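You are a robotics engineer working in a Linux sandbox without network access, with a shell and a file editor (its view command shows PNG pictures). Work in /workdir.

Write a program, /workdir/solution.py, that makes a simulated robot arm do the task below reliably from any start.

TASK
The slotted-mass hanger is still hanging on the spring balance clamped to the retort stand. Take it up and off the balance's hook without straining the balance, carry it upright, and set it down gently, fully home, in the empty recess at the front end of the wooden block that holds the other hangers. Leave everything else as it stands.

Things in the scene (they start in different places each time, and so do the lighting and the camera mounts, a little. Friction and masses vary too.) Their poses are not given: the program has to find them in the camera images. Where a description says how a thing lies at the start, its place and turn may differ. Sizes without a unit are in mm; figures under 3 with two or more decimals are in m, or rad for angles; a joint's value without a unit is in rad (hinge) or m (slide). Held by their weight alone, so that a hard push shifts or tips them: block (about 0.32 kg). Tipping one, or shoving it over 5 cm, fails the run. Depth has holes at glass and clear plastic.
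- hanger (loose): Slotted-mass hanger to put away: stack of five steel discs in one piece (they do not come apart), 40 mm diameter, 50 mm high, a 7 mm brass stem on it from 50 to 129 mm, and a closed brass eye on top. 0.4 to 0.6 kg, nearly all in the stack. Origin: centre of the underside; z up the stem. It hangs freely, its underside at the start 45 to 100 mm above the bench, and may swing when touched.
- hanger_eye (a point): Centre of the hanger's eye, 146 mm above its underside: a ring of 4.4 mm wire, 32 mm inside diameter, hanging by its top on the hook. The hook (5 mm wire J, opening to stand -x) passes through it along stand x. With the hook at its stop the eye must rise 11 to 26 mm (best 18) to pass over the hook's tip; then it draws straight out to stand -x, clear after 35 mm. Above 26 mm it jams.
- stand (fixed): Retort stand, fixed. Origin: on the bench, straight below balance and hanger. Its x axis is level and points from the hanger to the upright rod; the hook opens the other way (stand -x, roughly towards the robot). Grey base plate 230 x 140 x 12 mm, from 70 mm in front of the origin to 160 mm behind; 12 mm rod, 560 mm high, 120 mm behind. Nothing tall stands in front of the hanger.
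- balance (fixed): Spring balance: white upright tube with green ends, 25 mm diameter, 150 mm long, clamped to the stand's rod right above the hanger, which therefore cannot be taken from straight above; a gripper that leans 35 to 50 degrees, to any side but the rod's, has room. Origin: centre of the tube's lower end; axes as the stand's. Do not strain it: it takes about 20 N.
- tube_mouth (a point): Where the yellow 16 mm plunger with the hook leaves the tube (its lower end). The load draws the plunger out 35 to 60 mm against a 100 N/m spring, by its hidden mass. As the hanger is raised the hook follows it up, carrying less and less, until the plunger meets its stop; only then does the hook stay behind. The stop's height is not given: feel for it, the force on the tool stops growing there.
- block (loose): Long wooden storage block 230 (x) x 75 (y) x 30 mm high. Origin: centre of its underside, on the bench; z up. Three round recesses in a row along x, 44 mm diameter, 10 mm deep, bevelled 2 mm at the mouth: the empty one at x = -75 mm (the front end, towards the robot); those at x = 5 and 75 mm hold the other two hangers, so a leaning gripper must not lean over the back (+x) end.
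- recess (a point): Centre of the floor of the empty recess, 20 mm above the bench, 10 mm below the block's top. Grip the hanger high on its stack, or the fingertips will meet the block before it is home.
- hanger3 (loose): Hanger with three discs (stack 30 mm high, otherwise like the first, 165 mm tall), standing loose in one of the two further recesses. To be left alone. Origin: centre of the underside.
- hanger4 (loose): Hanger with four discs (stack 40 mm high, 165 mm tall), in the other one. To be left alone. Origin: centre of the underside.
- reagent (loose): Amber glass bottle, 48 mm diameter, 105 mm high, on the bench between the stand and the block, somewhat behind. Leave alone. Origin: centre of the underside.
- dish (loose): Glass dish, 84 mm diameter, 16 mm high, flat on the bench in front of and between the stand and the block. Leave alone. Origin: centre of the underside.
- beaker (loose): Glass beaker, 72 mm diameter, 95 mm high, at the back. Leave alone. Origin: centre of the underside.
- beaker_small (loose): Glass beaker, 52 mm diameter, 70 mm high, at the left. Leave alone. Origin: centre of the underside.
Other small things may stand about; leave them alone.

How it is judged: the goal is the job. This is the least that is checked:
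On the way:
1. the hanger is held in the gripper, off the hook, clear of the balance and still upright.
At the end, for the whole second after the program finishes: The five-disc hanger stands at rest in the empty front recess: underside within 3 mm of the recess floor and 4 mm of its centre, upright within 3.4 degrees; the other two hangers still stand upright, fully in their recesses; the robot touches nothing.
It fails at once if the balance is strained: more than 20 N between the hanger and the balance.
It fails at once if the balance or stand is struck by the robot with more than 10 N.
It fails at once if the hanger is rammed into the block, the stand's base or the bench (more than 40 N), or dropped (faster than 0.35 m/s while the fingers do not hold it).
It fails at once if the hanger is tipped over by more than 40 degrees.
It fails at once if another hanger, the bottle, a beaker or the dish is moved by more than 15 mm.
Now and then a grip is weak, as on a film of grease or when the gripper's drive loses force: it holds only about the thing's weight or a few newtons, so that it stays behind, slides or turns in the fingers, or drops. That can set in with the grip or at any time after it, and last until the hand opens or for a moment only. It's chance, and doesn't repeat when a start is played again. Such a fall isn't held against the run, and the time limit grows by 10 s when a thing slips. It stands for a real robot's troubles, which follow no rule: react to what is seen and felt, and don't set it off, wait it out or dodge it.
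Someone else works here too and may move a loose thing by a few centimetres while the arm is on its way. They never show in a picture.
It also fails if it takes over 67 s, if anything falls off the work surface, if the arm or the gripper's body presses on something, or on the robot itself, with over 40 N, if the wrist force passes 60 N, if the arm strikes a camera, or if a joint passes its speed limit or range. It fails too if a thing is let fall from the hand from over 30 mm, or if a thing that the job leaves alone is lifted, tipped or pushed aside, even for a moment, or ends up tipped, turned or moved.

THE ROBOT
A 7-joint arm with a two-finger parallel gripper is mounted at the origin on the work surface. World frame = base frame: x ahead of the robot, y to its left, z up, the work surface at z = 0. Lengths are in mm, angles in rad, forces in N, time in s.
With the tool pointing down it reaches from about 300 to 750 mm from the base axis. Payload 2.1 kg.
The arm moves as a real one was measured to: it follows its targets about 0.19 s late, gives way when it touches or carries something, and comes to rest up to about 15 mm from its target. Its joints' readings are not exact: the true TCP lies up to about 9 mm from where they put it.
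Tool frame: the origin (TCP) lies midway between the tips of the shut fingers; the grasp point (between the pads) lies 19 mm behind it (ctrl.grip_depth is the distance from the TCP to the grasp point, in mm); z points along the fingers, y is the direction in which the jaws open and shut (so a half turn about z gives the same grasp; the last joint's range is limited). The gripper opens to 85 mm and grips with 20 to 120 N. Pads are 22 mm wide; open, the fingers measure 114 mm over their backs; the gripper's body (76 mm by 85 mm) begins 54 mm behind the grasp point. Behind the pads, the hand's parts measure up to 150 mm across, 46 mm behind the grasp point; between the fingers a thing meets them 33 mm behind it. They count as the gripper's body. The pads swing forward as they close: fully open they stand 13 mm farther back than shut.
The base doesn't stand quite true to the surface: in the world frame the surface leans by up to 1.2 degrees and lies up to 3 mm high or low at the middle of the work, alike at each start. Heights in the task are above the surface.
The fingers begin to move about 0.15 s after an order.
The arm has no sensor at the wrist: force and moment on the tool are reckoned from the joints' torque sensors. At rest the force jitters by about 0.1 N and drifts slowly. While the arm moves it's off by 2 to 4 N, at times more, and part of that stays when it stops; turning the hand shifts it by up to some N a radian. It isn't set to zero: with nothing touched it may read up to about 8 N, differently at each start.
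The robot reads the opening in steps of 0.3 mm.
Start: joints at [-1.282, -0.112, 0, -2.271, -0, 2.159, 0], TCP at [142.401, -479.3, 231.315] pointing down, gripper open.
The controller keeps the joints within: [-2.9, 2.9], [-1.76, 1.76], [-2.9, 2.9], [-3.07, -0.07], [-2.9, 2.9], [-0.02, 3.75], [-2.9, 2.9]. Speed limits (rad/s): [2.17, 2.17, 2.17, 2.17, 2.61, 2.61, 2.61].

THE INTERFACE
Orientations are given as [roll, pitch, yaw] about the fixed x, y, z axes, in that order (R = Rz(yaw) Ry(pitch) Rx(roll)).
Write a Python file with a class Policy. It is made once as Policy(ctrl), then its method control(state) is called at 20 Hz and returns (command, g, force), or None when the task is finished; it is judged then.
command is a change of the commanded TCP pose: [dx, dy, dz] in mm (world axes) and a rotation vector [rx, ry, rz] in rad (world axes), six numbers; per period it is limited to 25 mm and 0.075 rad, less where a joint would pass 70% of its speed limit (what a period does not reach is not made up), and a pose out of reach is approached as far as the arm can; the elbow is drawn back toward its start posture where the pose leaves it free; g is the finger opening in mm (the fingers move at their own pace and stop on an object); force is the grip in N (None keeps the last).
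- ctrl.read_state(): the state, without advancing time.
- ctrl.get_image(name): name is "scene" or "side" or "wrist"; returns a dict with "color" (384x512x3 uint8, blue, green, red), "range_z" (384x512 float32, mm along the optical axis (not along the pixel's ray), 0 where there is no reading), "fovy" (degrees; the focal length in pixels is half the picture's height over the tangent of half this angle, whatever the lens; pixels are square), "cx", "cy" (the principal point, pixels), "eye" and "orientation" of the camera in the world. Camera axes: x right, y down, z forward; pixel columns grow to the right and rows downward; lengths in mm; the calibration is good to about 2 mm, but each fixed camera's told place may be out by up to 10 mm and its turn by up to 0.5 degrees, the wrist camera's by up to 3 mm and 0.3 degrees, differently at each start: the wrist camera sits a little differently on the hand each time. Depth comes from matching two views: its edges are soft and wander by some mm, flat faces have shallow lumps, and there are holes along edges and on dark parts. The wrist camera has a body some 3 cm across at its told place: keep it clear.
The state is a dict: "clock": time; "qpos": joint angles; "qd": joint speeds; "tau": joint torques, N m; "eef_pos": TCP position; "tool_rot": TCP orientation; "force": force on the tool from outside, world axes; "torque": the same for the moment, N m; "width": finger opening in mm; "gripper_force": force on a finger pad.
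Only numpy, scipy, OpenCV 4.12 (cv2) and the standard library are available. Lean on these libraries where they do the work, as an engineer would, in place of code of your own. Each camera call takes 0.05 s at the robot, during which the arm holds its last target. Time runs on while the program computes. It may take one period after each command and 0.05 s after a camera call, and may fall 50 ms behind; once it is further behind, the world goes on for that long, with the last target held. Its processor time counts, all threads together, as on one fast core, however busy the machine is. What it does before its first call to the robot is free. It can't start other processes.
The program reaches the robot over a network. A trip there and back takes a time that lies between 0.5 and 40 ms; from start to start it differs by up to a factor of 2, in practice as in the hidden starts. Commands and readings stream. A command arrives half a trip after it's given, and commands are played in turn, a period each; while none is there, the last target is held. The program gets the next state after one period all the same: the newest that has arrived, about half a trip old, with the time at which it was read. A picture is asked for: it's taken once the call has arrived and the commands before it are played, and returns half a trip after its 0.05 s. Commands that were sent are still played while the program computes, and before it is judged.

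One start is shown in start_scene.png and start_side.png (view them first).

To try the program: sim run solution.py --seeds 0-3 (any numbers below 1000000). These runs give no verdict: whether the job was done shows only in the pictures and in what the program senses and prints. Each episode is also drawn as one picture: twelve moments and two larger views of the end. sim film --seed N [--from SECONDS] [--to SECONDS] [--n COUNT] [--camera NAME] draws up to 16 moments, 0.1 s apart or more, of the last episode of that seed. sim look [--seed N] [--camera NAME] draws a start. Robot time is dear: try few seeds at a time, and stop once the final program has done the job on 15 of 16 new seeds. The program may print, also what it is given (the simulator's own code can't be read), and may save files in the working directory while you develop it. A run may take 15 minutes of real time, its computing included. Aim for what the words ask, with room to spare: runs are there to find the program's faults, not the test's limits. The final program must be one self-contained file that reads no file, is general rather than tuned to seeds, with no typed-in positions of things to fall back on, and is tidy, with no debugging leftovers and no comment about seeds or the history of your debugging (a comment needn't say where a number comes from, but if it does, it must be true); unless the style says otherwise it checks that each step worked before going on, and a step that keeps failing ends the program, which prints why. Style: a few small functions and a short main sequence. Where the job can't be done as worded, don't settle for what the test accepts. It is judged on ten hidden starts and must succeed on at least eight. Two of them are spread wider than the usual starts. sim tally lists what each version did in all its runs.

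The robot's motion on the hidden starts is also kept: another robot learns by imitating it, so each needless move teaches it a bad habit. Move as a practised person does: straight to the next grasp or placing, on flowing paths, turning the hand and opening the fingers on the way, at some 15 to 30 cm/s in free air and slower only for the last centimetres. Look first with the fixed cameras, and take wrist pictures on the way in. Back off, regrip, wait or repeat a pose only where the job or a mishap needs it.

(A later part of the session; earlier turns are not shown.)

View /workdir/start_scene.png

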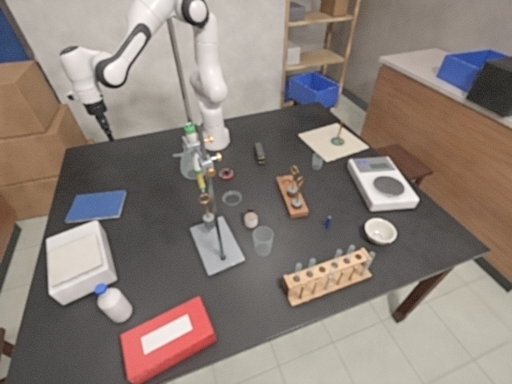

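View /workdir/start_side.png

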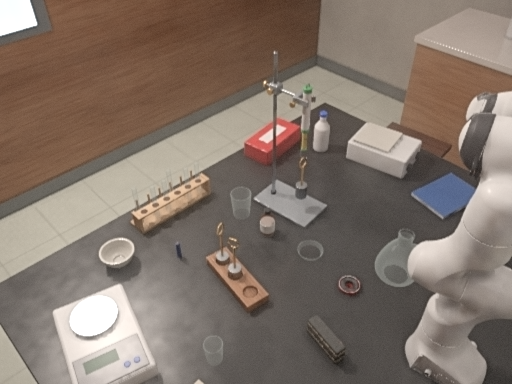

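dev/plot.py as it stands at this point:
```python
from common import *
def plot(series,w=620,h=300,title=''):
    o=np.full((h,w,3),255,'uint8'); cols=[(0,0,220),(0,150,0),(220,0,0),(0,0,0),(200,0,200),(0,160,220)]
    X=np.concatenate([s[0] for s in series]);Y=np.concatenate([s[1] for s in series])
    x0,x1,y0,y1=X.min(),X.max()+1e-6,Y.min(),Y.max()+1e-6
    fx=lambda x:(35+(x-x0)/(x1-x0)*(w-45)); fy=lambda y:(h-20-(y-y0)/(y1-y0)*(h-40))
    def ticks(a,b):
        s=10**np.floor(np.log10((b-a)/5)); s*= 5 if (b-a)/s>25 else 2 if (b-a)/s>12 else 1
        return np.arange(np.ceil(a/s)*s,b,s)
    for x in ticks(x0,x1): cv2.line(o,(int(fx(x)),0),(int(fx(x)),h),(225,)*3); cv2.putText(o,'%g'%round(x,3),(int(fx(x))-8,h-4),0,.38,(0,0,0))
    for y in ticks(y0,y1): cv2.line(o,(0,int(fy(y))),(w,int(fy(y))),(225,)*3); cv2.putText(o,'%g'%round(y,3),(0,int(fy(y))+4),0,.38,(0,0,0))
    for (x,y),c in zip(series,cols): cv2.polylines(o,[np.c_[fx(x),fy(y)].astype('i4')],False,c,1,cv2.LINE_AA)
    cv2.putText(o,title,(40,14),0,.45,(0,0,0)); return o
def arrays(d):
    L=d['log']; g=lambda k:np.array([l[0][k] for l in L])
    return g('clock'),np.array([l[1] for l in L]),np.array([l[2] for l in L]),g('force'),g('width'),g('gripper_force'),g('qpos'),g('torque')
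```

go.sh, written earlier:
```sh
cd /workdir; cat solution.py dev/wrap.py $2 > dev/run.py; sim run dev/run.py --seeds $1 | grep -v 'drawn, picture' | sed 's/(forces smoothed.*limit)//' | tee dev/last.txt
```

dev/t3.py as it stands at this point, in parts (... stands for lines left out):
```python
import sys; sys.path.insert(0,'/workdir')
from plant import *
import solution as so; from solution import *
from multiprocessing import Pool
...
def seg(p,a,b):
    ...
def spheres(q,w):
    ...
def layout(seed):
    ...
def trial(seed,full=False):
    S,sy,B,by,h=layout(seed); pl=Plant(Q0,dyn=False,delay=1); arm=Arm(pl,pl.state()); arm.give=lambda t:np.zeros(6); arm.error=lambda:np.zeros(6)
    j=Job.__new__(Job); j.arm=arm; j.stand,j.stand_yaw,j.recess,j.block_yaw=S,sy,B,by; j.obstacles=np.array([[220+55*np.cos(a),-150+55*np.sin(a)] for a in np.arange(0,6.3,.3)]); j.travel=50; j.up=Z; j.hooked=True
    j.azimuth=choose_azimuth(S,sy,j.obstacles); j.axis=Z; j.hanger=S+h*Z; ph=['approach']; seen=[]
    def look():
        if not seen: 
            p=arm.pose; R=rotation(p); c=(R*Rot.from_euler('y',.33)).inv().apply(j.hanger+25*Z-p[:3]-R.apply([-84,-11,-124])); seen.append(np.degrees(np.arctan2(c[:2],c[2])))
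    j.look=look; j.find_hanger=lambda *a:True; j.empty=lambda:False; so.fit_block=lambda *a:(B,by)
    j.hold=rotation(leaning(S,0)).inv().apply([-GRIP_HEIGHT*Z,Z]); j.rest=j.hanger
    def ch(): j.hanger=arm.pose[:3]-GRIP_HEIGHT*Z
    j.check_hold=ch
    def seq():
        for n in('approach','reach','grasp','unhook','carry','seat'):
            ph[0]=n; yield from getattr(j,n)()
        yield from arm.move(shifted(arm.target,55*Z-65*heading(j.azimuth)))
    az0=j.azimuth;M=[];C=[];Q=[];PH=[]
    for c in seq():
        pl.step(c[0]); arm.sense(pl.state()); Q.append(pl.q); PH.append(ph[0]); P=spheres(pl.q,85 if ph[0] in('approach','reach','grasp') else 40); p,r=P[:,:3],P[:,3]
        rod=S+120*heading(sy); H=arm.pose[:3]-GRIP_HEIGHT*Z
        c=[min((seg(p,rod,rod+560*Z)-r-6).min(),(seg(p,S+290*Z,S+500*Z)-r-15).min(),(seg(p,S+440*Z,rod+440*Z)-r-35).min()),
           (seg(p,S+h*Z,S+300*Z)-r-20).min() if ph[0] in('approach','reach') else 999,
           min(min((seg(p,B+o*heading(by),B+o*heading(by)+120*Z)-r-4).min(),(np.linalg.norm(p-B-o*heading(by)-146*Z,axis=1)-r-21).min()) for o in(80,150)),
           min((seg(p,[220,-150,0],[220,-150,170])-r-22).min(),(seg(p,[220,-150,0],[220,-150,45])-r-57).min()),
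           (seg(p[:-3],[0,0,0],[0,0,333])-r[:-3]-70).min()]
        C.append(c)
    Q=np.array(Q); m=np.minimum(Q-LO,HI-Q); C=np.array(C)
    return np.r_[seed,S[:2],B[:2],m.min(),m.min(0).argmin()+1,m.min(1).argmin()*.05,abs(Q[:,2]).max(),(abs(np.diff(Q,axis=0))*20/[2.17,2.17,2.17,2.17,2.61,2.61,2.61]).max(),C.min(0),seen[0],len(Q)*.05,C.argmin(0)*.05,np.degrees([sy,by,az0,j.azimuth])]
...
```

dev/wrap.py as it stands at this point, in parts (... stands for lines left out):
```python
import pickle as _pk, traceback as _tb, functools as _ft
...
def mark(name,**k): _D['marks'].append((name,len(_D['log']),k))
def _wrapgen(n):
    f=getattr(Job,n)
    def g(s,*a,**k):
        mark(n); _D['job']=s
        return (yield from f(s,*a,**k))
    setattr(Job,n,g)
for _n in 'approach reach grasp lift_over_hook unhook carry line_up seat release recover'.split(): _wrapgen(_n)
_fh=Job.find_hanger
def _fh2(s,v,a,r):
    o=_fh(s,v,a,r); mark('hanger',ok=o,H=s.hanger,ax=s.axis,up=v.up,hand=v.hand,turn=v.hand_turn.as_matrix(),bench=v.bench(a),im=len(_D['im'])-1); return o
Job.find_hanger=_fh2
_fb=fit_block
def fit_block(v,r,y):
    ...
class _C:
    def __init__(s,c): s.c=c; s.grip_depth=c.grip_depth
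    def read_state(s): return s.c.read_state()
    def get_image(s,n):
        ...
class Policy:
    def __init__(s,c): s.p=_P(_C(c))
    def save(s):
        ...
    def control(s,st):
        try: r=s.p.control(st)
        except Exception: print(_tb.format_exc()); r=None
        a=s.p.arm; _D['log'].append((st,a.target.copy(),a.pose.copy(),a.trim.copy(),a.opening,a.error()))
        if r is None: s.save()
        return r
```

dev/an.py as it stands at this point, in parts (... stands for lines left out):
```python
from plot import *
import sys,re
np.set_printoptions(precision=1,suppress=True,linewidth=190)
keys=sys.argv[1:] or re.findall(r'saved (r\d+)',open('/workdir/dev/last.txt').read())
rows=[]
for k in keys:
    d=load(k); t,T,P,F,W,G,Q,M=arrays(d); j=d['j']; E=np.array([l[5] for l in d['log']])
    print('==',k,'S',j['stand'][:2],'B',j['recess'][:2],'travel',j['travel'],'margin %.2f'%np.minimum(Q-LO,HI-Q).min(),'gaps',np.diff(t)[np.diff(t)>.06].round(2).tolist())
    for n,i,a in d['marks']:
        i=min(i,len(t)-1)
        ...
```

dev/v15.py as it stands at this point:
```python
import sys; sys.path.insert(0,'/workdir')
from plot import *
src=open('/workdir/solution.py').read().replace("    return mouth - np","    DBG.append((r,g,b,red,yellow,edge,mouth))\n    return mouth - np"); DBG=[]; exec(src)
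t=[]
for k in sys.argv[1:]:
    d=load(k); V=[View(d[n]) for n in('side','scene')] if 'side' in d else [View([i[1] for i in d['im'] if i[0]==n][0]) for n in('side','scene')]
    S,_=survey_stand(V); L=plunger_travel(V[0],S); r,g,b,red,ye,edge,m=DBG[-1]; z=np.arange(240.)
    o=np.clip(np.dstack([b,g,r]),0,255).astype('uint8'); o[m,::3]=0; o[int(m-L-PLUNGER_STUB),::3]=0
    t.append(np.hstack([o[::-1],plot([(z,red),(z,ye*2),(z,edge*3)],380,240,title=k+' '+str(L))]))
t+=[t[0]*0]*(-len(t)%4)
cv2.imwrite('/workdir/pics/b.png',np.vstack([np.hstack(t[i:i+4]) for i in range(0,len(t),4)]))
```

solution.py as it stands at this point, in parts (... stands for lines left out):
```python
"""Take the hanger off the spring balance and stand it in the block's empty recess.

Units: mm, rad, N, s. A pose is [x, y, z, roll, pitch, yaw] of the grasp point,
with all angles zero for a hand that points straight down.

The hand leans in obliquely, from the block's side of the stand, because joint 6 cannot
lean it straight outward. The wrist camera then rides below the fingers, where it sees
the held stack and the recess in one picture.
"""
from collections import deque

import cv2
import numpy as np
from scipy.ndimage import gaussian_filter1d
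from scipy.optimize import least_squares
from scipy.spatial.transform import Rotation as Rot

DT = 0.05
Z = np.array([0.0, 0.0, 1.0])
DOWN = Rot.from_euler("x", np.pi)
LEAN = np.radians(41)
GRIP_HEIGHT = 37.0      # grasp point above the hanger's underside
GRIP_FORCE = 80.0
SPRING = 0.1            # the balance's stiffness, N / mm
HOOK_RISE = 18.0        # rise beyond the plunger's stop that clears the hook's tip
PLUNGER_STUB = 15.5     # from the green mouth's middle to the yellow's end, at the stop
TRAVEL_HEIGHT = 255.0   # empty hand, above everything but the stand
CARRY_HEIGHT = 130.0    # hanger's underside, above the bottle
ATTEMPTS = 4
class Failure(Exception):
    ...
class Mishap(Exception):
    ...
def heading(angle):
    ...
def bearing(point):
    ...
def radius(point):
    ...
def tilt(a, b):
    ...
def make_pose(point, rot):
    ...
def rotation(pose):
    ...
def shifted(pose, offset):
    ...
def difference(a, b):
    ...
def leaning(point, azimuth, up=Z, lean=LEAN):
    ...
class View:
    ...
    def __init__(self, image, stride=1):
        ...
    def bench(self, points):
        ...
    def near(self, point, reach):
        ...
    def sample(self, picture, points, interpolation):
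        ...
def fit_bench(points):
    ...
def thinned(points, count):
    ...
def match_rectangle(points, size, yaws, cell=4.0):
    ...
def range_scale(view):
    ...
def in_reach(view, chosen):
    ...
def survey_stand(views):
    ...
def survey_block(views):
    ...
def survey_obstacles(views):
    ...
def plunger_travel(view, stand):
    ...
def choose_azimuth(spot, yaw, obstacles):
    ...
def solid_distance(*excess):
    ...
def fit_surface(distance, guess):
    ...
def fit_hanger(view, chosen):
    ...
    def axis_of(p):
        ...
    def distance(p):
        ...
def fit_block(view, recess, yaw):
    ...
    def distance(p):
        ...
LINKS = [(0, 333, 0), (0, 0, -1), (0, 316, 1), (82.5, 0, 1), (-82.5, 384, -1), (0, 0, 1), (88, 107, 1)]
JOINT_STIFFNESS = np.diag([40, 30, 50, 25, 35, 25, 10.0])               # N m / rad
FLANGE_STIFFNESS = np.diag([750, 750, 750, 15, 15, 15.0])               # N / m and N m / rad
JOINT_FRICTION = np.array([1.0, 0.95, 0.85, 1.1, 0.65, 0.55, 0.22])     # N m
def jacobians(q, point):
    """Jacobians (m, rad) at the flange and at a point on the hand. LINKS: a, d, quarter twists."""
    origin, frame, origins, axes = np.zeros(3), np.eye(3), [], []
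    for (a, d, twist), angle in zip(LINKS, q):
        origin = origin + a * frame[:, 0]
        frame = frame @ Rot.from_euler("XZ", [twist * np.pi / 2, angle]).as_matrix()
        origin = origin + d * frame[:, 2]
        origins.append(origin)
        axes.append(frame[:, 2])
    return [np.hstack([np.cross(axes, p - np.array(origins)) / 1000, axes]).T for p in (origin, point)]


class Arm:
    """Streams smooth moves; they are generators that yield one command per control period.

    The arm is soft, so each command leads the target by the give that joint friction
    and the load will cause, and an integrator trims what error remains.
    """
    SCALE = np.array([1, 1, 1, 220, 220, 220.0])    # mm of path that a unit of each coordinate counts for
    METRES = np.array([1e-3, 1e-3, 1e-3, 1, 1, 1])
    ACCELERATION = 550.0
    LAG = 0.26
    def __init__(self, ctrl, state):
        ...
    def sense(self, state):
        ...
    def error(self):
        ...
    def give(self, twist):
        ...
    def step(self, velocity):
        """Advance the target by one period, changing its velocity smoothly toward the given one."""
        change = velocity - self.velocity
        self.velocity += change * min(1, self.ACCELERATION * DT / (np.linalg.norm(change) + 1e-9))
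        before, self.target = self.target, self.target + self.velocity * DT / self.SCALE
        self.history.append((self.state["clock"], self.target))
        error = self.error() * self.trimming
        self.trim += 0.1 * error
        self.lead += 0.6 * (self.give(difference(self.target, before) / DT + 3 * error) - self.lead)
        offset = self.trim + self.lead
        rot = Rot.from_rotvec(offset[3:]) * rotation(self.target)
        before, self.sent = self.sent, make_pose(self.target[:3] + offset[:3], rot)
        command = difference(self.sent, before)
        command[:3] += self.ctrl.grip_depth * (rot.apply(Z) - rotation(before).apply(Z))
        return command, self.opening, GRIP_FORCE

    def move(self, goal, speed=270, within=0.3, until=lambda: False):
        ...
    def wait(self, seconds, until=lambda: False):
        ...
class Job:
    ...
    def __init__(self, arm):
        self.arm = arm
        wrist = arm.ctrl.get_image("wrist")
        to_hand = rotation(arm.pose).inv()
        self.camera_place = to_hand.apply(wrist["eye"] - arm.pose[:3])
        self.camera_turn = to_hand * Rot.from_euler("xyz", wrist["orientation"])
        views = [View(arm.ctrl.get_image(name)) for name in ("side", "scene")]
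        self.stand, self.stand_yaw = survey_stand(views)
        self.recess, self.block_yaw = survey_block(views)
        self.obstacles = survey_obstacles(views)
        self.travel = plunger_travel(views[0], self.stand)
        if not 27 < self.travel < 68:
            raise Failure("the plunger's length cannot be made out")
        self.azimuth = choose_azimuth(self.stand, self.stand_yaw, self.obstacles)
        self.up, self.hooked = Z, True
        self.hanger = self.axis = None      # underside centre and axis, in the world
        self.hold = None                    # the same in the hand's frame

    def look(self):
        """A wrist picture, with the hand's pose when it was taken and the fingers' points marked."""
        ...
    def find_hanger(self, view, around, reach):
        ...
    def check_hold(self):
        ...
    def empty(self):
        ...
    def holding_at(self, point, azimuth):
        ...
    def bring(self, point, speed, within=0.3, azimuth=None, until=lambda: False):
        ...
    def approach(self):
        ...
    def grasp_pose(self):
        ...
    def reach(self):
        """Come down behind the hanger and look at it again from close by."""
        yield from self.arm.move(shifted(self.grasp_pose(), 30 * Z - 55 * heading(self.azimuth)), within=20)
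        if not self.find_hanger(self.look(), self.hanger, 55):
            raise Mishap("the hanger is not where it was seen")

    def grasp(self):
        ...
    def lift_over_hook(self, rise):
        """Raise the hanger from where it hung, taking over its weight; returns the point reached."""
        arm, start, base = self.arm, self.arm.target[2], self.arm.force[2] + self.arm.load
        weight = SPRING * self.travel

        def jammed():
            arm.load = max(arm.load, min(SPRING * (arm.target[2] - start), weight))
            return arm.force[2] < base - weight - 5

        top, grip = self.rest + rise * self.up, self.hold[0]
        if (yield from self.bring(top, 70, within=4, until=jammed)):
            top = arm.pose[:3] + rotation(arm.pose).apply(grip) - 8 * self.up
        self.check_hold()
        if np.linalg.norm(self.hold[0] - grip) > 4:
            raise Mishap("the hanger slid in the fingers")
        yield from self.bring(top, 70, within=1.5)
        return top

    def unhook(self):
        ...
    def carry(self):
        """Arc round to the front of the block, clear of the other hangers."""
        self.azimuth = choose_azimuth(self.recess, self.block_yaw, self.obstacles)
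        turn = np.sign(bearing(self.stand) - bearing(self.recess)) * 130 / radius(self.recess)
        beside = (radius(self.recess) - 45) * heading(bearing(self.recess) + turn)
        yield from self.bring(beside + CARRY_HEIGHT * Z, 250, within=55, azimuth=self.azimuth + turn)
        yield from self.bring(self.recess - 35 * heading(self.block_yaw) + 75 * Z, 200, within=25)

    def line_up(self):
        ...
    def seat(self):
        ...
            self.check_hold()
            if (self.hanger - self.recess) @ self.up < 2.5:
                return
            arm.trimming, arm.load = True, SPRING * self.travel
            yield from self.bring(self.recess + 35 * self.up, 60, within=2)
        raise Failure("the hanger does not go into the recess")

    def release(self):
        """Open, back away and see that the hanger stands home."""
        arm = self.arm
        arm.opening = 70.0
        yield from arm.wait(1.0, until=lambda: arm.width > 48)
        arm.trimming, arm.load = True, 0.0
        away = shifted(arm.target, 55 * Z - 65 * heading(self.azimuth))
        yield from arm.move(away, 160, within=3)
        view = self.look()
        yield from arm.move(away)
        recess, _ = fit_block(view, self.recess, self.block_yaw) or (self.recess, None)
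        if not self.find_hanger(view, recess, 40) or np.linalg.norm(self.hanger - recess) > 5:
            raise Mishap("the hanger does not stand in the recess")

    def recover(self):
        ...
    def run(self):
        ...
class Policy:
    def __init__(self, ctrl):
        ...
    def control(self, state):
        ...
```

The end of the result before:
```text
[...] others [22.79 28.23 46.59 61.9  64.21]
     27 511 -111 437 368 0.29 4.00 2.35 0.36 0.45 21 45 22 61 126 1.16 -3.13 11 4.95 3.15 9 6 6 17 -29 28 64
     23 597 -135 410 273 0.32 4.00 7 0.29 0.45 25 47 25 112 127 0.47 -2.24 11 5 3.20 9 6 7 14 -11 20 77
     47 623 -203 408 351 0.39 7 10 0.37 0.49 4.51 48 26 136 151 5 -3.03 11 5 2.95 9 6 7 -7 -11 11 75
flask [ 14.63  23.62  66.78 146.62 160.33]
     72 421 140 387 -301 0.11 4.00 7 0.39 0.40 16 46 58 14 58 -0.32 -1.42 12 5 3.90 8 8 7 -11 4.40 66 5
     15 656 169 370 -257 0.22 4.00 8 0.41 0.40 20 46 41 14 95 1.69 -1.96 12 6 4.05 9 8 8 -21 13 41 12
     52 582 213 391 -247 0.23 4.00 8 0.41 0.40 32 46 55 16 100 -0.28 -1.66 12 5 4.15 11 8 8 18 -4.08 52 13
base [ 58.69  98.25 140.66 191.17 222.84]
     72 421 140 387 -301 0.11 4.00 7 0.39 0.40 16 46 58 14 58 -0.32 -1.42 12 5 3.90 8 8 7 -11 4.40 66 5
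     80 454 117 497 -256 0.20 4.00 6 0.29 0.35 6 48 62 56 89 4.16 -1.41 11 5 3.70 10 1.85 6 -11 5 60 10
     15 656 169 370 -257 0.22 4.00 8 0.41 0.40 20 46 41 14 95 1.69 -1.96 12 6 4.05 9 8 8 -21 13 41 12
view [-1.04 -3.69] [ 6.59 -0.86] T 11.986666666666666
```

```bash
cd /workdir; export OMP_NUM_THREADS=1 OPENBLAS_NUM_THREADS=1; python3 - <<'E'
s=open('solution.py').read()
s=s.replace('''The hand leans in obliquely, from the block's side of the stand, because joint 6 cannot
lean it straight outward.''','''The hand leans in obliquely from the robot's right, because joint 6 cannot
lean it straight outward.''')
s=s.replace("LAG = 0.26","LAG = 0.29").replace("GRIP_HEIGHT = 37.0","GRIP_HEIGHT = 38.0")
s=s.replace("        self.trim += 0.1 * error\n","        self.trim += np.interp(np.linalg.norm(self.velocity), [60, 200], [0.11, 0.05]) * error\n")
s=s.replace("beside = (radius(self.recess) - 45) *","beside = min(radius(self.recess) - 45, radius(self.stand) - 20) *")
s=s.replace('''stride=2)
''','''stride=2)
        self.arm.sense(self.arm.ctrl.read_state())
''')
s=s.replace('''        self.stand, self.stand_yaw = survey''','''        self.stand, self.stand_yaw = survey''')
s=s.replace('''        self.hold = None                    # the same in the hand's frame
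''','''        self.hold = None                    # the same in the hand's frame
        self.rest = None                    # underside centre as it hung on the hook
        arm.sense(arm.ctrl.read_state())
''')
s=s.replace("- grip) > 4:","- grip) > 2 or arm.state[\"gripper_force\"] < GRIP_FORCE / 2:")
a=s.index("    def release(self):"); b=s.index("class Policy")
s=s[:a]+'''    def let_go(self):
        self.arm.opening = 70.0
        yield from self.arm.wait(1.0, until=lambda: self.arm.width > 48)
        self.arm.trimming, self.arm.load = True, 0.0

    def release(self):
        """Open and back away; returns whether the hanger then stands in the recess."""
        yield from self.let_go()
        away = shifted(self.arm.target, 55 * Z - 65 * heading(self.azimuth))
        yield from self.arm.move(away, 160, within=3)
        view = self.look()
        yield from self.arm.move(away)
        self.recess, self.block_yaw = fit_block(view, self.recess, self.block_yaw) or (self.recess, self.block_yaw)
        return self.find_hanger(view, self.recess, 40) and np.linalg.norm(self.hanger - self.recess) < 4.5

    def watch(self, around, reach):
        """Look until the hanger is seen to be still."""
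        before = np.full(3, np.inf)
        for _ in range(20):
            if self.find_hanger(self.look(), around, reach):
                if np.linalg.norm(self.hanger - before) < 1.5:
                    return
                before = self.hanger
            yield from self.arm.wait(0.2)
        if np.isinf(before[0]):
            raise Failure("the hanger is not to be seen upright")

    def hang_back(self):
        """Give the hanger back to the hook, ready for a fresh grasp."""
        arm = self.arm
        yield from arm.wait(0.3)
        if self.find_hanger(self.look(), self.stand, 70) and self.hanger[2] > self.rest[2]:
            arm.load = 0.0
            yield from arm.move(shifted(arm.target, (self.rest - self.hanger) * Z), 80)
        yield from self.let_go()
        arm.opening = 85.0
        yield from self.watch(self.stand, 80)

    def run(self):
        yield from self.approach()
        yield from self.reach()
        for _ in range(ATTEMPTS):
            try:
                yield from self.grasp()
                if self.hooked:
                    yield from self.unhook()
                yield from self.carry()
                yield from self.seat()
            except Mishap as mishap:
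                print(f"{self.arm.state['clock']:.1f} s: {mishap}")
                if self.hooked:
                    yield from self.hang_back()
                    continue
            lost_at = self.arm.pose[:3]
            if (yield from self.release()):
                return
            self.arm.opening = 85.0
            yield from self.watch(lost_at, 150)
            yield from self.reach()
        raise Failure("the hanger was lost too often")


'''+s[b:]
s=s.replace('raise Mishap("the hanger is not where it was seen")','raise Failure("the hanger is not where it was seen")')
open('solution.py','w').write(s)
s=open('dev/t3.py').read()
s=s.replace("S+290*Z,S+500*Z","S+(h+225)*Z,S+500*Z").replace("    j.look=look;","    pl.read_state=pl.state; j.look=look;")
open('dev/t3.py','w').write(s)
s=open('dev/wrap.py').read()
s=s.replace("release recover","release hang_back watch").replace("a.error()))","a.error(),a.lead.copy(),a.load))")
open('dev/wrap.py','w').write(s)
E
python3 dev/t3.py | grep -A3 -E '^(stand|margin|flask|others)'
cat > dev/sum.py <<'E'
from plot import *
import sys,re
sys.path.insert(0,'/workdir')
np.set_printoptions(precision=1,suppress=True,linewidth=190)
keys=sys.argv[1:] or re.findall(r'saved (r\d+)',open('/workdir/dev/last.txt').read())
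for k in keys:
    d=load(k); t,T,P,F,W,G,Q,M=arrays(d); j=d['j']; mk=d['marks']
    H=[(i,a) for n,i,a in mk if n=='hanger' and a['ok']]; B=[a['o'] for n,i,a in mk if n=='block' and a['o']]; m={n:i for n,i,a in mk}
    ih=np.array([(a['H']-a['hand'])@a['turn'] for i,a in H if m.get('unhook',0)<=i<=m.get('release',1e9)])
    gh=-(ih[0]@[np.sin(.7156),0,-np.cos(.7156)]) if len(ih) else 0
    a=H[-1][1]; fails=sum((n=='hanger' and not a['ok']) or (n=='block' and not a['o']) for n,i,a in mk)
    print(k,'S',j['stand'][:2].round(),'B',j['recess'][:2].round(),'trav',j['travel'],'marg %.2f q3 %.1f'%(np.minimum(Q-LO,HI-Q).min(),abs(Q[:,2]).max()),'grip h %.1f slide %.1f'%(gh,np.ptp(ih,axis=0).max() if len(ih) else 0),
      'end',a['H']-B[-1][0] if B else None,'tilt %.1f'%np.degrees(np.linalg.norm(a['ax']-a['up'])),'blk',(B[-1][0]-B[-2][0])[:2] if len(B)>1 else '','Bmove %.0f'%np.ptp([b[0][:2] for b in B],axis=0).max() if B else '','fitfail',fails,'T %.1f'%t[-1])
E
sh dev/go.sh 7-14; python3 dev/sum.py; python3 dev/an.py >/dev/null
```

View /workdir/pics/a.png

```text
margin [0.08 0.19 0.32 0.46 0.56]
     72 421 140 387 -301 0.08 4.00 7 0.40 0.40 16 45 63 3.83 52 -0.32 -1.42 12 5 3.90 11 8 7 -11 4.40 66 5
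     60 427 -94 597 347 0.10 4.00 6 0.36 0.41 13 47 50 33 55 6 -2.45 11 4.35 3.10 10 6 6 3.03 28 45 57
     80 454 117 497 -256 0.17 4.00 7 0.30 0.35 17 48 62 42 79 4.16 -1.41 11 5 3.70 10 7 7 -11 5 60 10
--
stand [13.8  18.49 18.77 18.78 18.78]
     60 427 -94 597 347 0.10 4.00 6 0.36 0.41 13 47 50 33 55 6 -2.45 11 4.35 3.10 10 6 6 3.03 28 45 57
     72 421 140 387 -301 0.08 4.00 7 0.40 0.40 16 45 63 3.83 52 -0.32 -1.42 12 5 3.90 11 8 7 -11 4.40 66 5
     80 454 117 497 -256 0.17 4.00 7 0.30 0.35 17 48 62 42 79 4.16 -1.41 11 5 3.70 10 7 7 -11 5 60 10
--
others [22.14 27.79 47.06 62.28 64.29]
     27 511 -111 437 368 0.29 4.00 2.35 0.37 0.45 18 45 22 59 118 1.16 -3.13 11 5 3.15 9 6 6 17 -29 28 64
     23 597 -135 410 273 0.32 4.00 7 0.29 0.45 18 47 24 112 127 0.47 -2.24 11 5 3.20 9 6 7 14 -11 20 77
     47 623 -203 408 351 0.40 7 10 0.37 0.49 18 48 26 136 151 5 -3.03 11 5 2.95 9 6 7 -7 -11 11 75
flask [  3.83  22.01  66.89 146.89 160.52]
     72 421 140 387 -301 0.08 4.00 7 0.40 0.40 16 45 63 3.83 52 -0.32 -1.42 12 5 3.90 11 8 7 -11 4.40 66 5
     15 656 169 370 -257 0.22 4.00 8 0.41 0.40 18 46 41 15 95 1.69 -1.96 12 6 4.05 9 8 8 -21 13 41 12
     52 582 213 391 -247 0.23 4.00 8 0.41 0.40 18 46 55 16 100 -0.28 -1.66 12 6 4.15 11 8 8 18 -4.08 52 13
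seed 7: ran (14.75 s, 0.12 s of it while the program computed)
  peaks : {'wrist_N': 5.74, 'joint_speed': 0.45}
  printed:
    saved r197139
seed 8: ran (15.94 s, 0.17 s of it while the program computed)
  peaks : {'wrist_N': 6.39, 'joint_speed': 0.43}
  printed:
    saved r164114
seed 9: ran (15.1 s, 0.13 s of it while the program computed)
  peaks : {'wrist_N': 6.09, 'joint_speed': 0.47}
  printed:
    saved r165359
seed 10: ran (15.86 s, 0.13 s of it while the program computed)
  peaks : {'wrist_N': 5.19, 'joint_speed': 0.39}
  printed:
    saved r160857
seed 11: ran (16.91 s, 0.11 s of it while the program computed)
  peaks : {'wrist_N': 5.17, 'joint_speed': 0.44}
  printed:
    saved r169396
seed 12: ran (15.51 s, 0.13 s of it while the program computed)
  peaks : {'wrist_N': 4.73, 'joint_speed': 0.48}
  printed:
    saved r196031
seed 13: ran (14.97 s, 0.11 s of it while the program computed)
  peaks : {'wrist_N': 5.95, 'joint_speed': 0.44}
  printed:
    saved r191126
seed 14: ran (14.42 s, 0.13 s of it while the program computed)
  peaks : {'wrist_N': 5.19, 'joint_speed': 0.46}
  printed:
    saved r187065
8 run
r197139 S [ 610. -195.] B [489. 284.] trav 46.5 marg 0.45 q3 0.3 grip h 35.9 slide 0.3 end [-0.  -1.4 -0.1] tilt 0.2 blk [-1.  -0.2] Bmove 1 fitfail 0 T 13.2
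r164114 S [569. 224.] B [ 570. -233.] trav 59.5 marg 0.28 q3 0.3 grip h 35.3 slide 0.4 end [-1.  -1.8  0.4] tilt 0.4 blk [-0.6  1.1] Bmove 2 fitfail 0 T 14.4
r165359 S [ 647. -249.] B [473. 249.] trav 54.5 marg 0.42 q3 0.3 grip h 36.1 slide 0.4 end [-0.2 -1.1 -0. ] tilt 0.2 blk [-1.2 -0.2] Bmove 2 fitfail 0 T 13.6
r160857 S [584. 257.] B [ 479. -235.] trav 45.5 marg 0.30 q3 0.3 grip h 35.3 slide 0.2 end [-0.2 -0.1  0.3] tilt 0.4 blk [-0.5  0.2] Bmove 3 fitfail 0 T 14.3
r169396 S [477. 359.] B [ 468. -279.] trav 43.5 marg 0.15 q3 0.4 grip h 36.0 slide 0.3 end [-0.3  0.3 -0.4] tilt 0.1 blk [-1.2  0.7] Bmove 3 fitfail 0 T 15.4
r196031 S [ 656. -252.] B [391. 397.] trav 41.5 marg 0.42 q3 0.4 grip h 36.3 slide 0.3 end [ 0.4 -1.7 -0.8] tilt 0.6 blk [-1.3 -0.4] Bmove 1 fitfail 0 T 14.0
r191126 S [ 631. -182.] B [486. 307.] trav 54.5 marg 0.47 q3 0.3 grip h 36.4 slide 0.5 end [-0.7 -1.2 -0.1] tilt 0.2 blk [-0.3  0.1] Bmove 1 fitfail 0 T 13.5
r187065 S [ 676. -180.] B [470. 110.] trav 42.5 marg 0.31 q3 0.2 grip h 35.6 slide 0.6 end [-0.  -1.8 -0.4] tilt 0.1 blk [-1.1 -0.3] Bmove 1 fitfail 0 T 12.9
```

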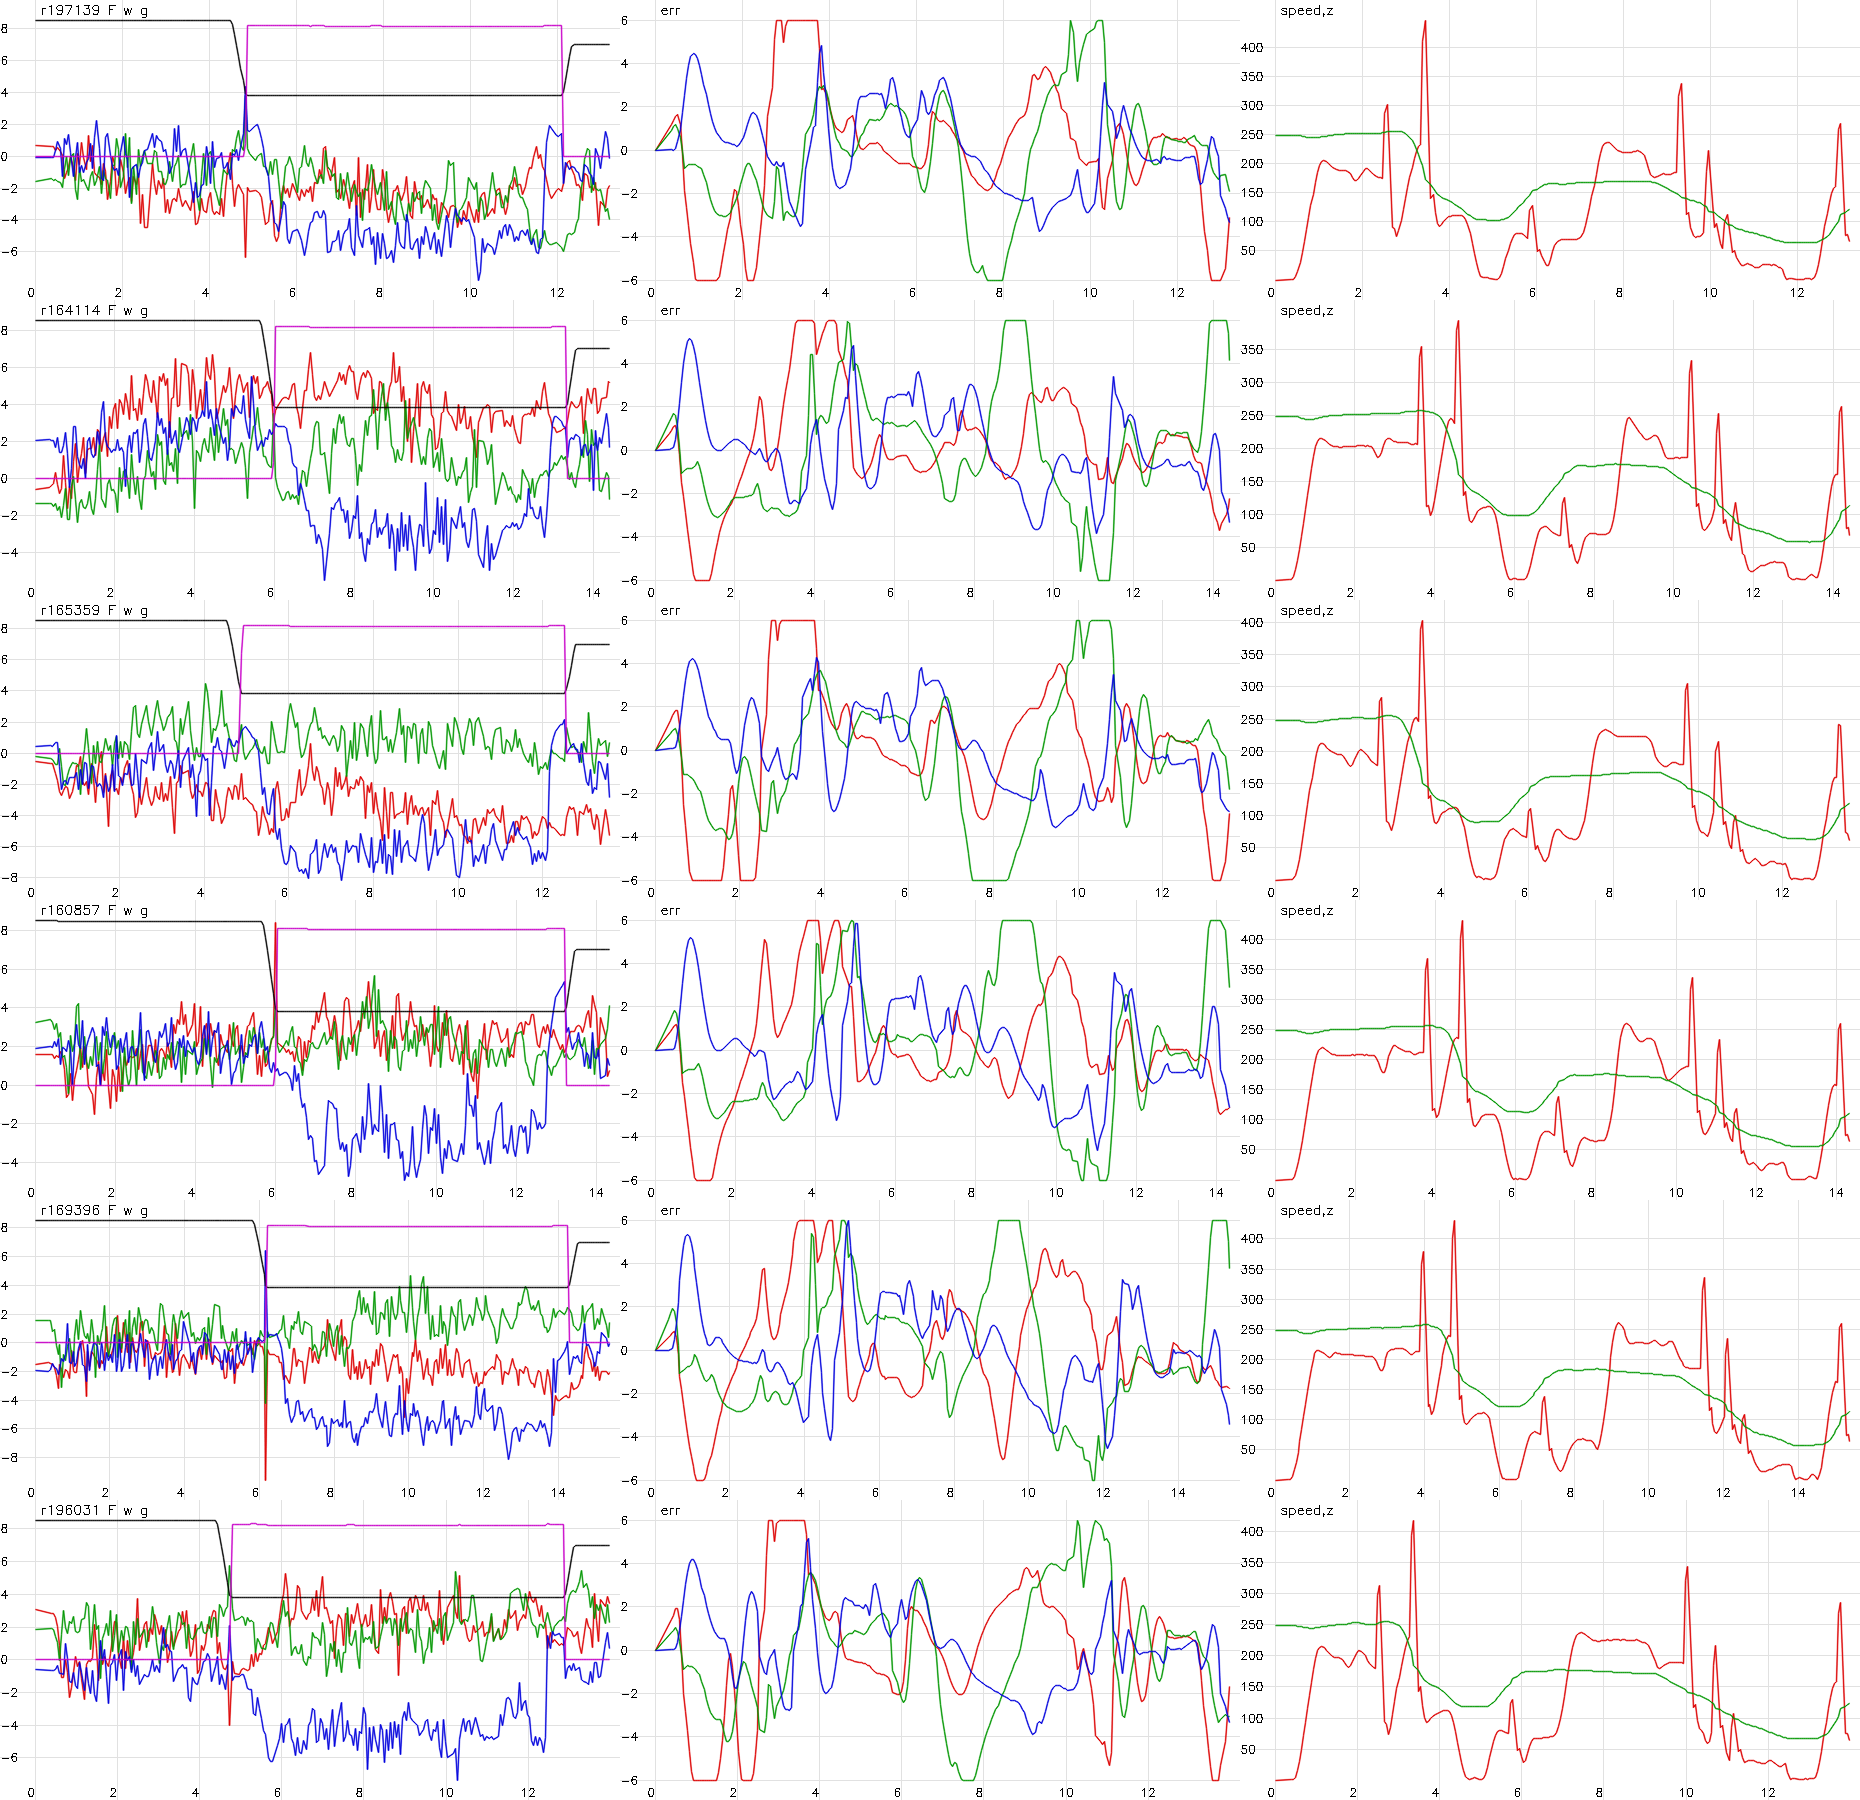

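```bash
cd /workdir; cat > dev/v17.py <<'E'
from plot import *
import sys,re
sys.path.insert(0,'/workdir')
from solution import *
np.set_printoptions(precision=1,suppress=True,linewidth=190)
keys=sys.argv[1:] or re.findall(r'saved (r\d+)',open('/workdir/dev/last.txt').read())
T=[]
for k in keys:
    d=load(k); mk=d['marks']; r=[i for n,i,a in mk if n=='release'][-1]
    H=[a for n,i,a in mk if n=='hanger' and i<=r][-1]; im=d['im'][H['im']][1]; j=d['j']
    b=fit_block(View(im,2),j['recess'],j['block_yaw']); B=[a['o'] for n,i,a in mk if n=='block' and i<=r][-1]
    V=[View(i[1]) for i in d['im'][1:3]]; B0=survey_block(V)
    az=j['azimuth']; R=np.array([heading(az),heading(az+1.5708),Z])
    print(k,'hanger-aim',R@(H['H']-B[0]),'blocknow-aim',R@(b[0]-B[0]),'final',R@([a for n,i,a in mk if n=='hanger'][-1]['H']-j['recess']),'coarse',(B0[0]-B[0])[:2],round(np.degrees(B0[1]-B[1])))
    u,v=proj(im,H['H']+15*Z); T.append(cv2.resize(cv2.getRectSubPix(im['color'],(200,170),(u,v)),None,fx=2.3,fy=2.3,interpolation=cv2.INTER_CUBIC)[::-1,::-1])
T+=[T[0]*0]*(-len(T)%4)
cv2.imwrite('/workdir/pics/b.png',np.vstack([np.hstack(T[i:i+4]) for i in range(0,len(T),4)]))
E
python3 dev/v17.py
cat > dev/slipbase.py <<'E'
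_c0=Policy.control; _S=dict(t0=None,done=False)
def _ctl(s,st):
    st=dict(st); ph=[n for n,i,a in _D['marks']]
    if _S['t0'] is None and SLIP[0] in ph: _S['t0']=st['clock']+SLIP[1]
    on=_S['t0'] is not None and not _S['done'] and st['clock']>=_S['t0']
    if on and st['clock']>_S['t0']+SLIP[2]: _S['done']=True; on=False
    r=_c0(s,st)
    if r is not None and on:
        if r[1]>50: _S['done']=True
        else: r=(r[0],SLIP[3],r[2])
    return r
Policy.control=_ctl
E
(echo "SLIP=('unhook',0.2,99,41)"; cat dev/slipbase.py) > dev/s1.py
(echo "SLIP=('carry',0.9,0.3,41)"; cat dev/slipbase.py) > dev/s2.py
sh dev/go.sh 7 dev/s1.py; python3 dev/an.py;  sh dev/go.sh 8 dev/s2.py; python3 dev/an.py; ls -t pics | head -4
```

View /workdir/pics/b.png

```text
r197139 hanger-aim [-0.8  0.4 -0.2] blocknow-aim [-0.1  0.6 -0.3] final [-1.3 -0.5 -0.1] coarse [-10.2  10.4] -2
seed 7: ran (18.14 s, 0.12 s of it while the program computed)
  peaks : {'wrist_N': 5.64, 'joint_speed': 0.45}
  printed:
    6.0 s: the hanger is not in the fingers
    saved r197139
1 run
== r197139 S [ 610.2 -194.8] B [488.8 284. ] travel 46.5 margin 0.45 gaps [0.38, 0.12, 0.13, 0.12, 0.12, 0.12, 0.13, 0.12, 0.12, 0.12, 0.13, 0.12, 0.12, 0.12, 0.13]
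0.0 approach
   2.6 hanger True [ 603.  -205.8   67.7] h 64.1 tilt [ 1.7 -0.7] inhand [ 84.5 -49.4 254.6]
2.6 reach
   3.5 hanger True [ 606.1 -206.    67.5] h 64.0 tilt [-0.2 -0.2] inhand [ -0.6   5.6 150.8]
3.5 grasp
   4.9 hanger True [ 606.8 -206.9   67.1] h 63.9 tilt [-0.3 -0.2] inhand [-22.5  -0.1  27.9]
4.9 unhook
4.9 lift_over_hook
   5.9 hanger True [ 608.  -206.9   67.6] h 64.1 tilt [-0.5 -0.3] inhand [-62.2  -0.7  67.9]
5.9 hang_back
   6.3 hanger True [ 606.9 -209.    67.9] h 64.3 tilt [-0.1  0.3] inhand [-67.6   2.8  78.2]
6.7 watch
   6.7 hanger True [ 607.9 -207.2   67.9] h 64.4 tilt [-0.4 -0.3] inhand [-60.5   2.5  76.3]
   6.9 hanger True [ 607.2 -208.1   68. ] h 64.4 tilt [-0.2  0.1] inhand [-56.7   4.3  73. ]
6.9 grasp
   8.3 hanger True [ 607.9 -208.4   67. ] h 63.8 tilt [-0.6  0.9] inhand [-25.7   0.4  28.3]
8.3 unhook
8.3 lift_over_hook
   9.3 hanger True [ 607.1 -208.4  115.1] h 111.5 tilt [0.  0.4] inhand [-25.6   0.4  28.3]
10.2 carry
12.7 seat
12.7 line_up
   12.7 hanger True [459.2 231.8 108.2] h 99.1 tilt [0.7 1. ] inhand [-25.6   0.2  28.3]
   12.7 block (array([489.2, 284.3,  29.9]), 14)
   13.3 hanger True [465.8 281.3  86.3] h 76.6 tilt [0.2 0.6] inhand [-25.6   0.3  28.3]
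   13.3 block (array([490.2, 284.6,  30. ]), 14)
   13.8 hanger True [489.8 280.   62.1] h 52.5 tilt [0.2 0.2] inhand [-25.6   0.1  28.3]
   13.8 block (array([489.8, 284.1,  29.5]), 14)
   15.2 hanger True [488.8 283.8  29.1] h 19.8 tilt [0.6 0.1] inhand [-25.6  -0.2  28.3]
15.2 release
   16.6 block (array([488.8, 284. ,  29.2]), 14)
   16.6 hanger True [488.7 282.5  28.9] h 19.6 tilt [-0.1  0. ] inhand [-22.1  -7.   88.9]
seed 8: ran (24.22 s, 0.1 s of it while the program computed)
  peaks : {'wrist_N': 6.05, 'joint_speed': 0.64}
  printed:
    9.7 s: the hanger slipped out of the fingers
    15.9 s: the hanger is not in the fingers
    stopped: the hanger is not to be seen upright
    saved r164114
1 run
== r164114 S [569.4 224.1] B [ 559.1 -231.6] travel 59.5 margin 0.28 gaps [0.36, 0.12, 0.12, 0.13, 0.12, 0.12, 0.13, 0.12, 0.12, 0.12, 0.12, 0.13, 0.12, 0.12, 0.13, 0.12, 0.13, 0.12, 0.12, 0.13, 0.12, 0.12, 0.12, 0.12, 0.13, 0.12, 0.12, 0.13, 0.12, 0.12, 0.12, 0.12, 0.13, 0.12, 0.12]
0.0 approach
   3.7 hanger True [558.2 232.   62.4] h 54.9 tilt [1.  0.5] inhand [ 80.2 -49.  280.4]
3.7 reach
   4.6 hanger True [559.  233.4  62.8] h 54.6 tilt [ 0.5 -0.3] inhand [  1.3  -3.2 140.9]
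4.6 grasp
   6.1 hanger True [560.4 233.1  63.1] h 54.6 tilt [-0.3  0.1] inhand [-21.9   0.4  27.7]
6.1 unhook
6.1 lift_over_hook
   7.2 hanger True [558.3 235.4 123.3] h 114.4 tilt [ 0.2 -0.4] inhand [-21.8   0.4  27.9]
8.1 carry
9.7 release
   11.1 block None
   11.1 hanger False [558.3 235.4 123.3] h 119.5 tilt [-0.2 -0.8] inhand [ 109.9 -305.3  181.3]
11.1 watch
   11.1 hanger False [558.3 235.4 123.3] h 119.6 tilt [-0.2 -0.8] inhand [ 103.3 -298.1  205. ]
   11.4 hanger True [611.8  -7.4  22.7] h 18.9 tilt [-3.2 -0. ] inhand [  3.6 -45.2 255.3]
   11.7 hanger False [611.8  -7.4  22.7] h 18.9 tilt [-3.2 -0. ] inhand [  5.7 -46.5 254.9]
   12.0 hanger False [611.8  -7.4  22.7] h 19.0 tilt [-3.2 -0. ] inhand [  6.2 -49.2 254.7]
   12.2 hanger False [611.8  -7.4  22.7] h 19.0 tilt [-3.2 -0. ] inhand [  6.  -48.7 254.5]
   12.5 hanger True [611.1  -7.5  23.6] h 19.9 tilt [-2.6  0.3] inhand [  6.4 -49.8 253.6]
12.5 reach
   13.6 hanger True [611.6  -5.   25.5] h 20.4 tilt [-2.5 -0.2] inhand [ -3.9 -16.1 135.7]
13.6 grasp
   15.8 hanger True [612.   -3.7  24.6] h 19.2 tilt [ 0.  -3.1] inhand [-24.8  -0.8  29.2]
15.8 release
   17.1 block None
   17.1 hanger False [612.   -3.7  24.6] h 20.3 tilt [-0.  -3.1] inhand [-17.2  -3.5  88.1]
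17.1 watch
   17.1 hanger False [612.   -3.7  24.6] h 19.5 tilt [-0.  -3.2] inhand [-17.7   1.  111.6]
   17.4 hanger False [612.   -3.7  24.6] h 19.5 tilt [-0.  -3.1] inhand [-14.6   2.9 116.3]
   17.7 hanger False [612.   -3.7  24.6] h 19.5 tilt [-0.  -3.1] inhand [-12.    1.  115.5]
   18.0 hanger False [612.   -3.7  24.6] h 19.5 tilt [-0.  -3.1] inhand [-12.   -0.1 114. ]
   18.2 hanger False [612.   -3.7  24.6] h 19.5 tilt [-0.  -3.1] inhand [-12.1  -0.1 114. ]
   18.5 hanger False [612.   -3.7  24.6] h 19.5 tilt [-0.  -3.1] inhand [-12.1  -0.2 114. ]
   18.8 hanger False [612.   -3.7  24.6] h 19.5 tilt [-0.  -3.1] inhand [-12.   -0.4 114.1]
   19.1 hanger False [612.   -3.7  24.6] h 19.5 tilt [-0.  -3.2] inhand [-12.4  -0.5 114. ]
   19.4 hanger False [612.   -3.7  24.6] h 19.5 tilt [-0.  -3.1] inhand [-12.3  -0.6 114.1]
   19.6 hanger False [612.   -3.7  24.6] h 19.5 tilt [-0.  -3.1] inhand [-12.4  -0.7 114.1]
   19.9 hanger False [612.   -3.7  24.6] h 19.5 tilt [-0.  -3.1] inhand [-12.5  -0.8 114.1]
   20.2 hanger False [612.   -3.7  24.6] h 19.5 tilt [-0.  -3.1] inhand [-12.5  -0.8 114.1]
   20.5 hanger False [612.   -3.7  24.6] h 19.5 tilt [-0.  -3.1] inhand [-12.6  -0.8 114.1]
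   20.8 hanger False [612.   -3.7  24.6] h 19.5 tilt [-0.  -3.1] inhand [-12.6  -0.9 114.1]
   21.0 hanger False [612.   -3.7  24.6] h 19.5 tilt [ 0.  -3.1] inhand [-12.6  -0.9 114.1]
   21.3 hanger False [612.   -3.7  24.6] h 19.5 tilt [ 0.  -3.1] inhand [-12.6  -0.9 114.1]
   21.6 hanger False [612.   -3.7  24.6] h 19.5 tilt [-0.  -3.1] inhand [-12.6  -0.8 114.1]
   21.9 hanger False [612.   -3.7  24.6] h 19.5 tilt [-0.  -3.2] inhand [-12.7  -0.8 114.1]
   22.1 hanger False [612.   -3.7  24.6] h 19.5 tilt [-0.  -3.1] inhand [-12.7  -0.8 114.1]
   22.4 hanger False [612.   -3.7  24.6] h 19.5 tilt [-0.  -3.1] inhand [-12.7  -0.8 114.1]
a.png
film_30_8.png
film_29_7.png
film_28_14.png
Traceback (most recent call last):
  File "/workdir/dev/v17.py", line 14, in <module>
    print(k,'hanger-aim',R@(H['H']-B[0]),'blocknow-aim',R@(b[0]-B[0]),'final',R@([a for n,i,a in mk if n=='hanger'][-1]['H']-j['recess']),'coarse',(B0[0]-B[0])[:2],round(np.degrees(B0[1]-B[1])))
                                                           ~^^^
TypeError: 'NoneType' object is not subscriptable
```

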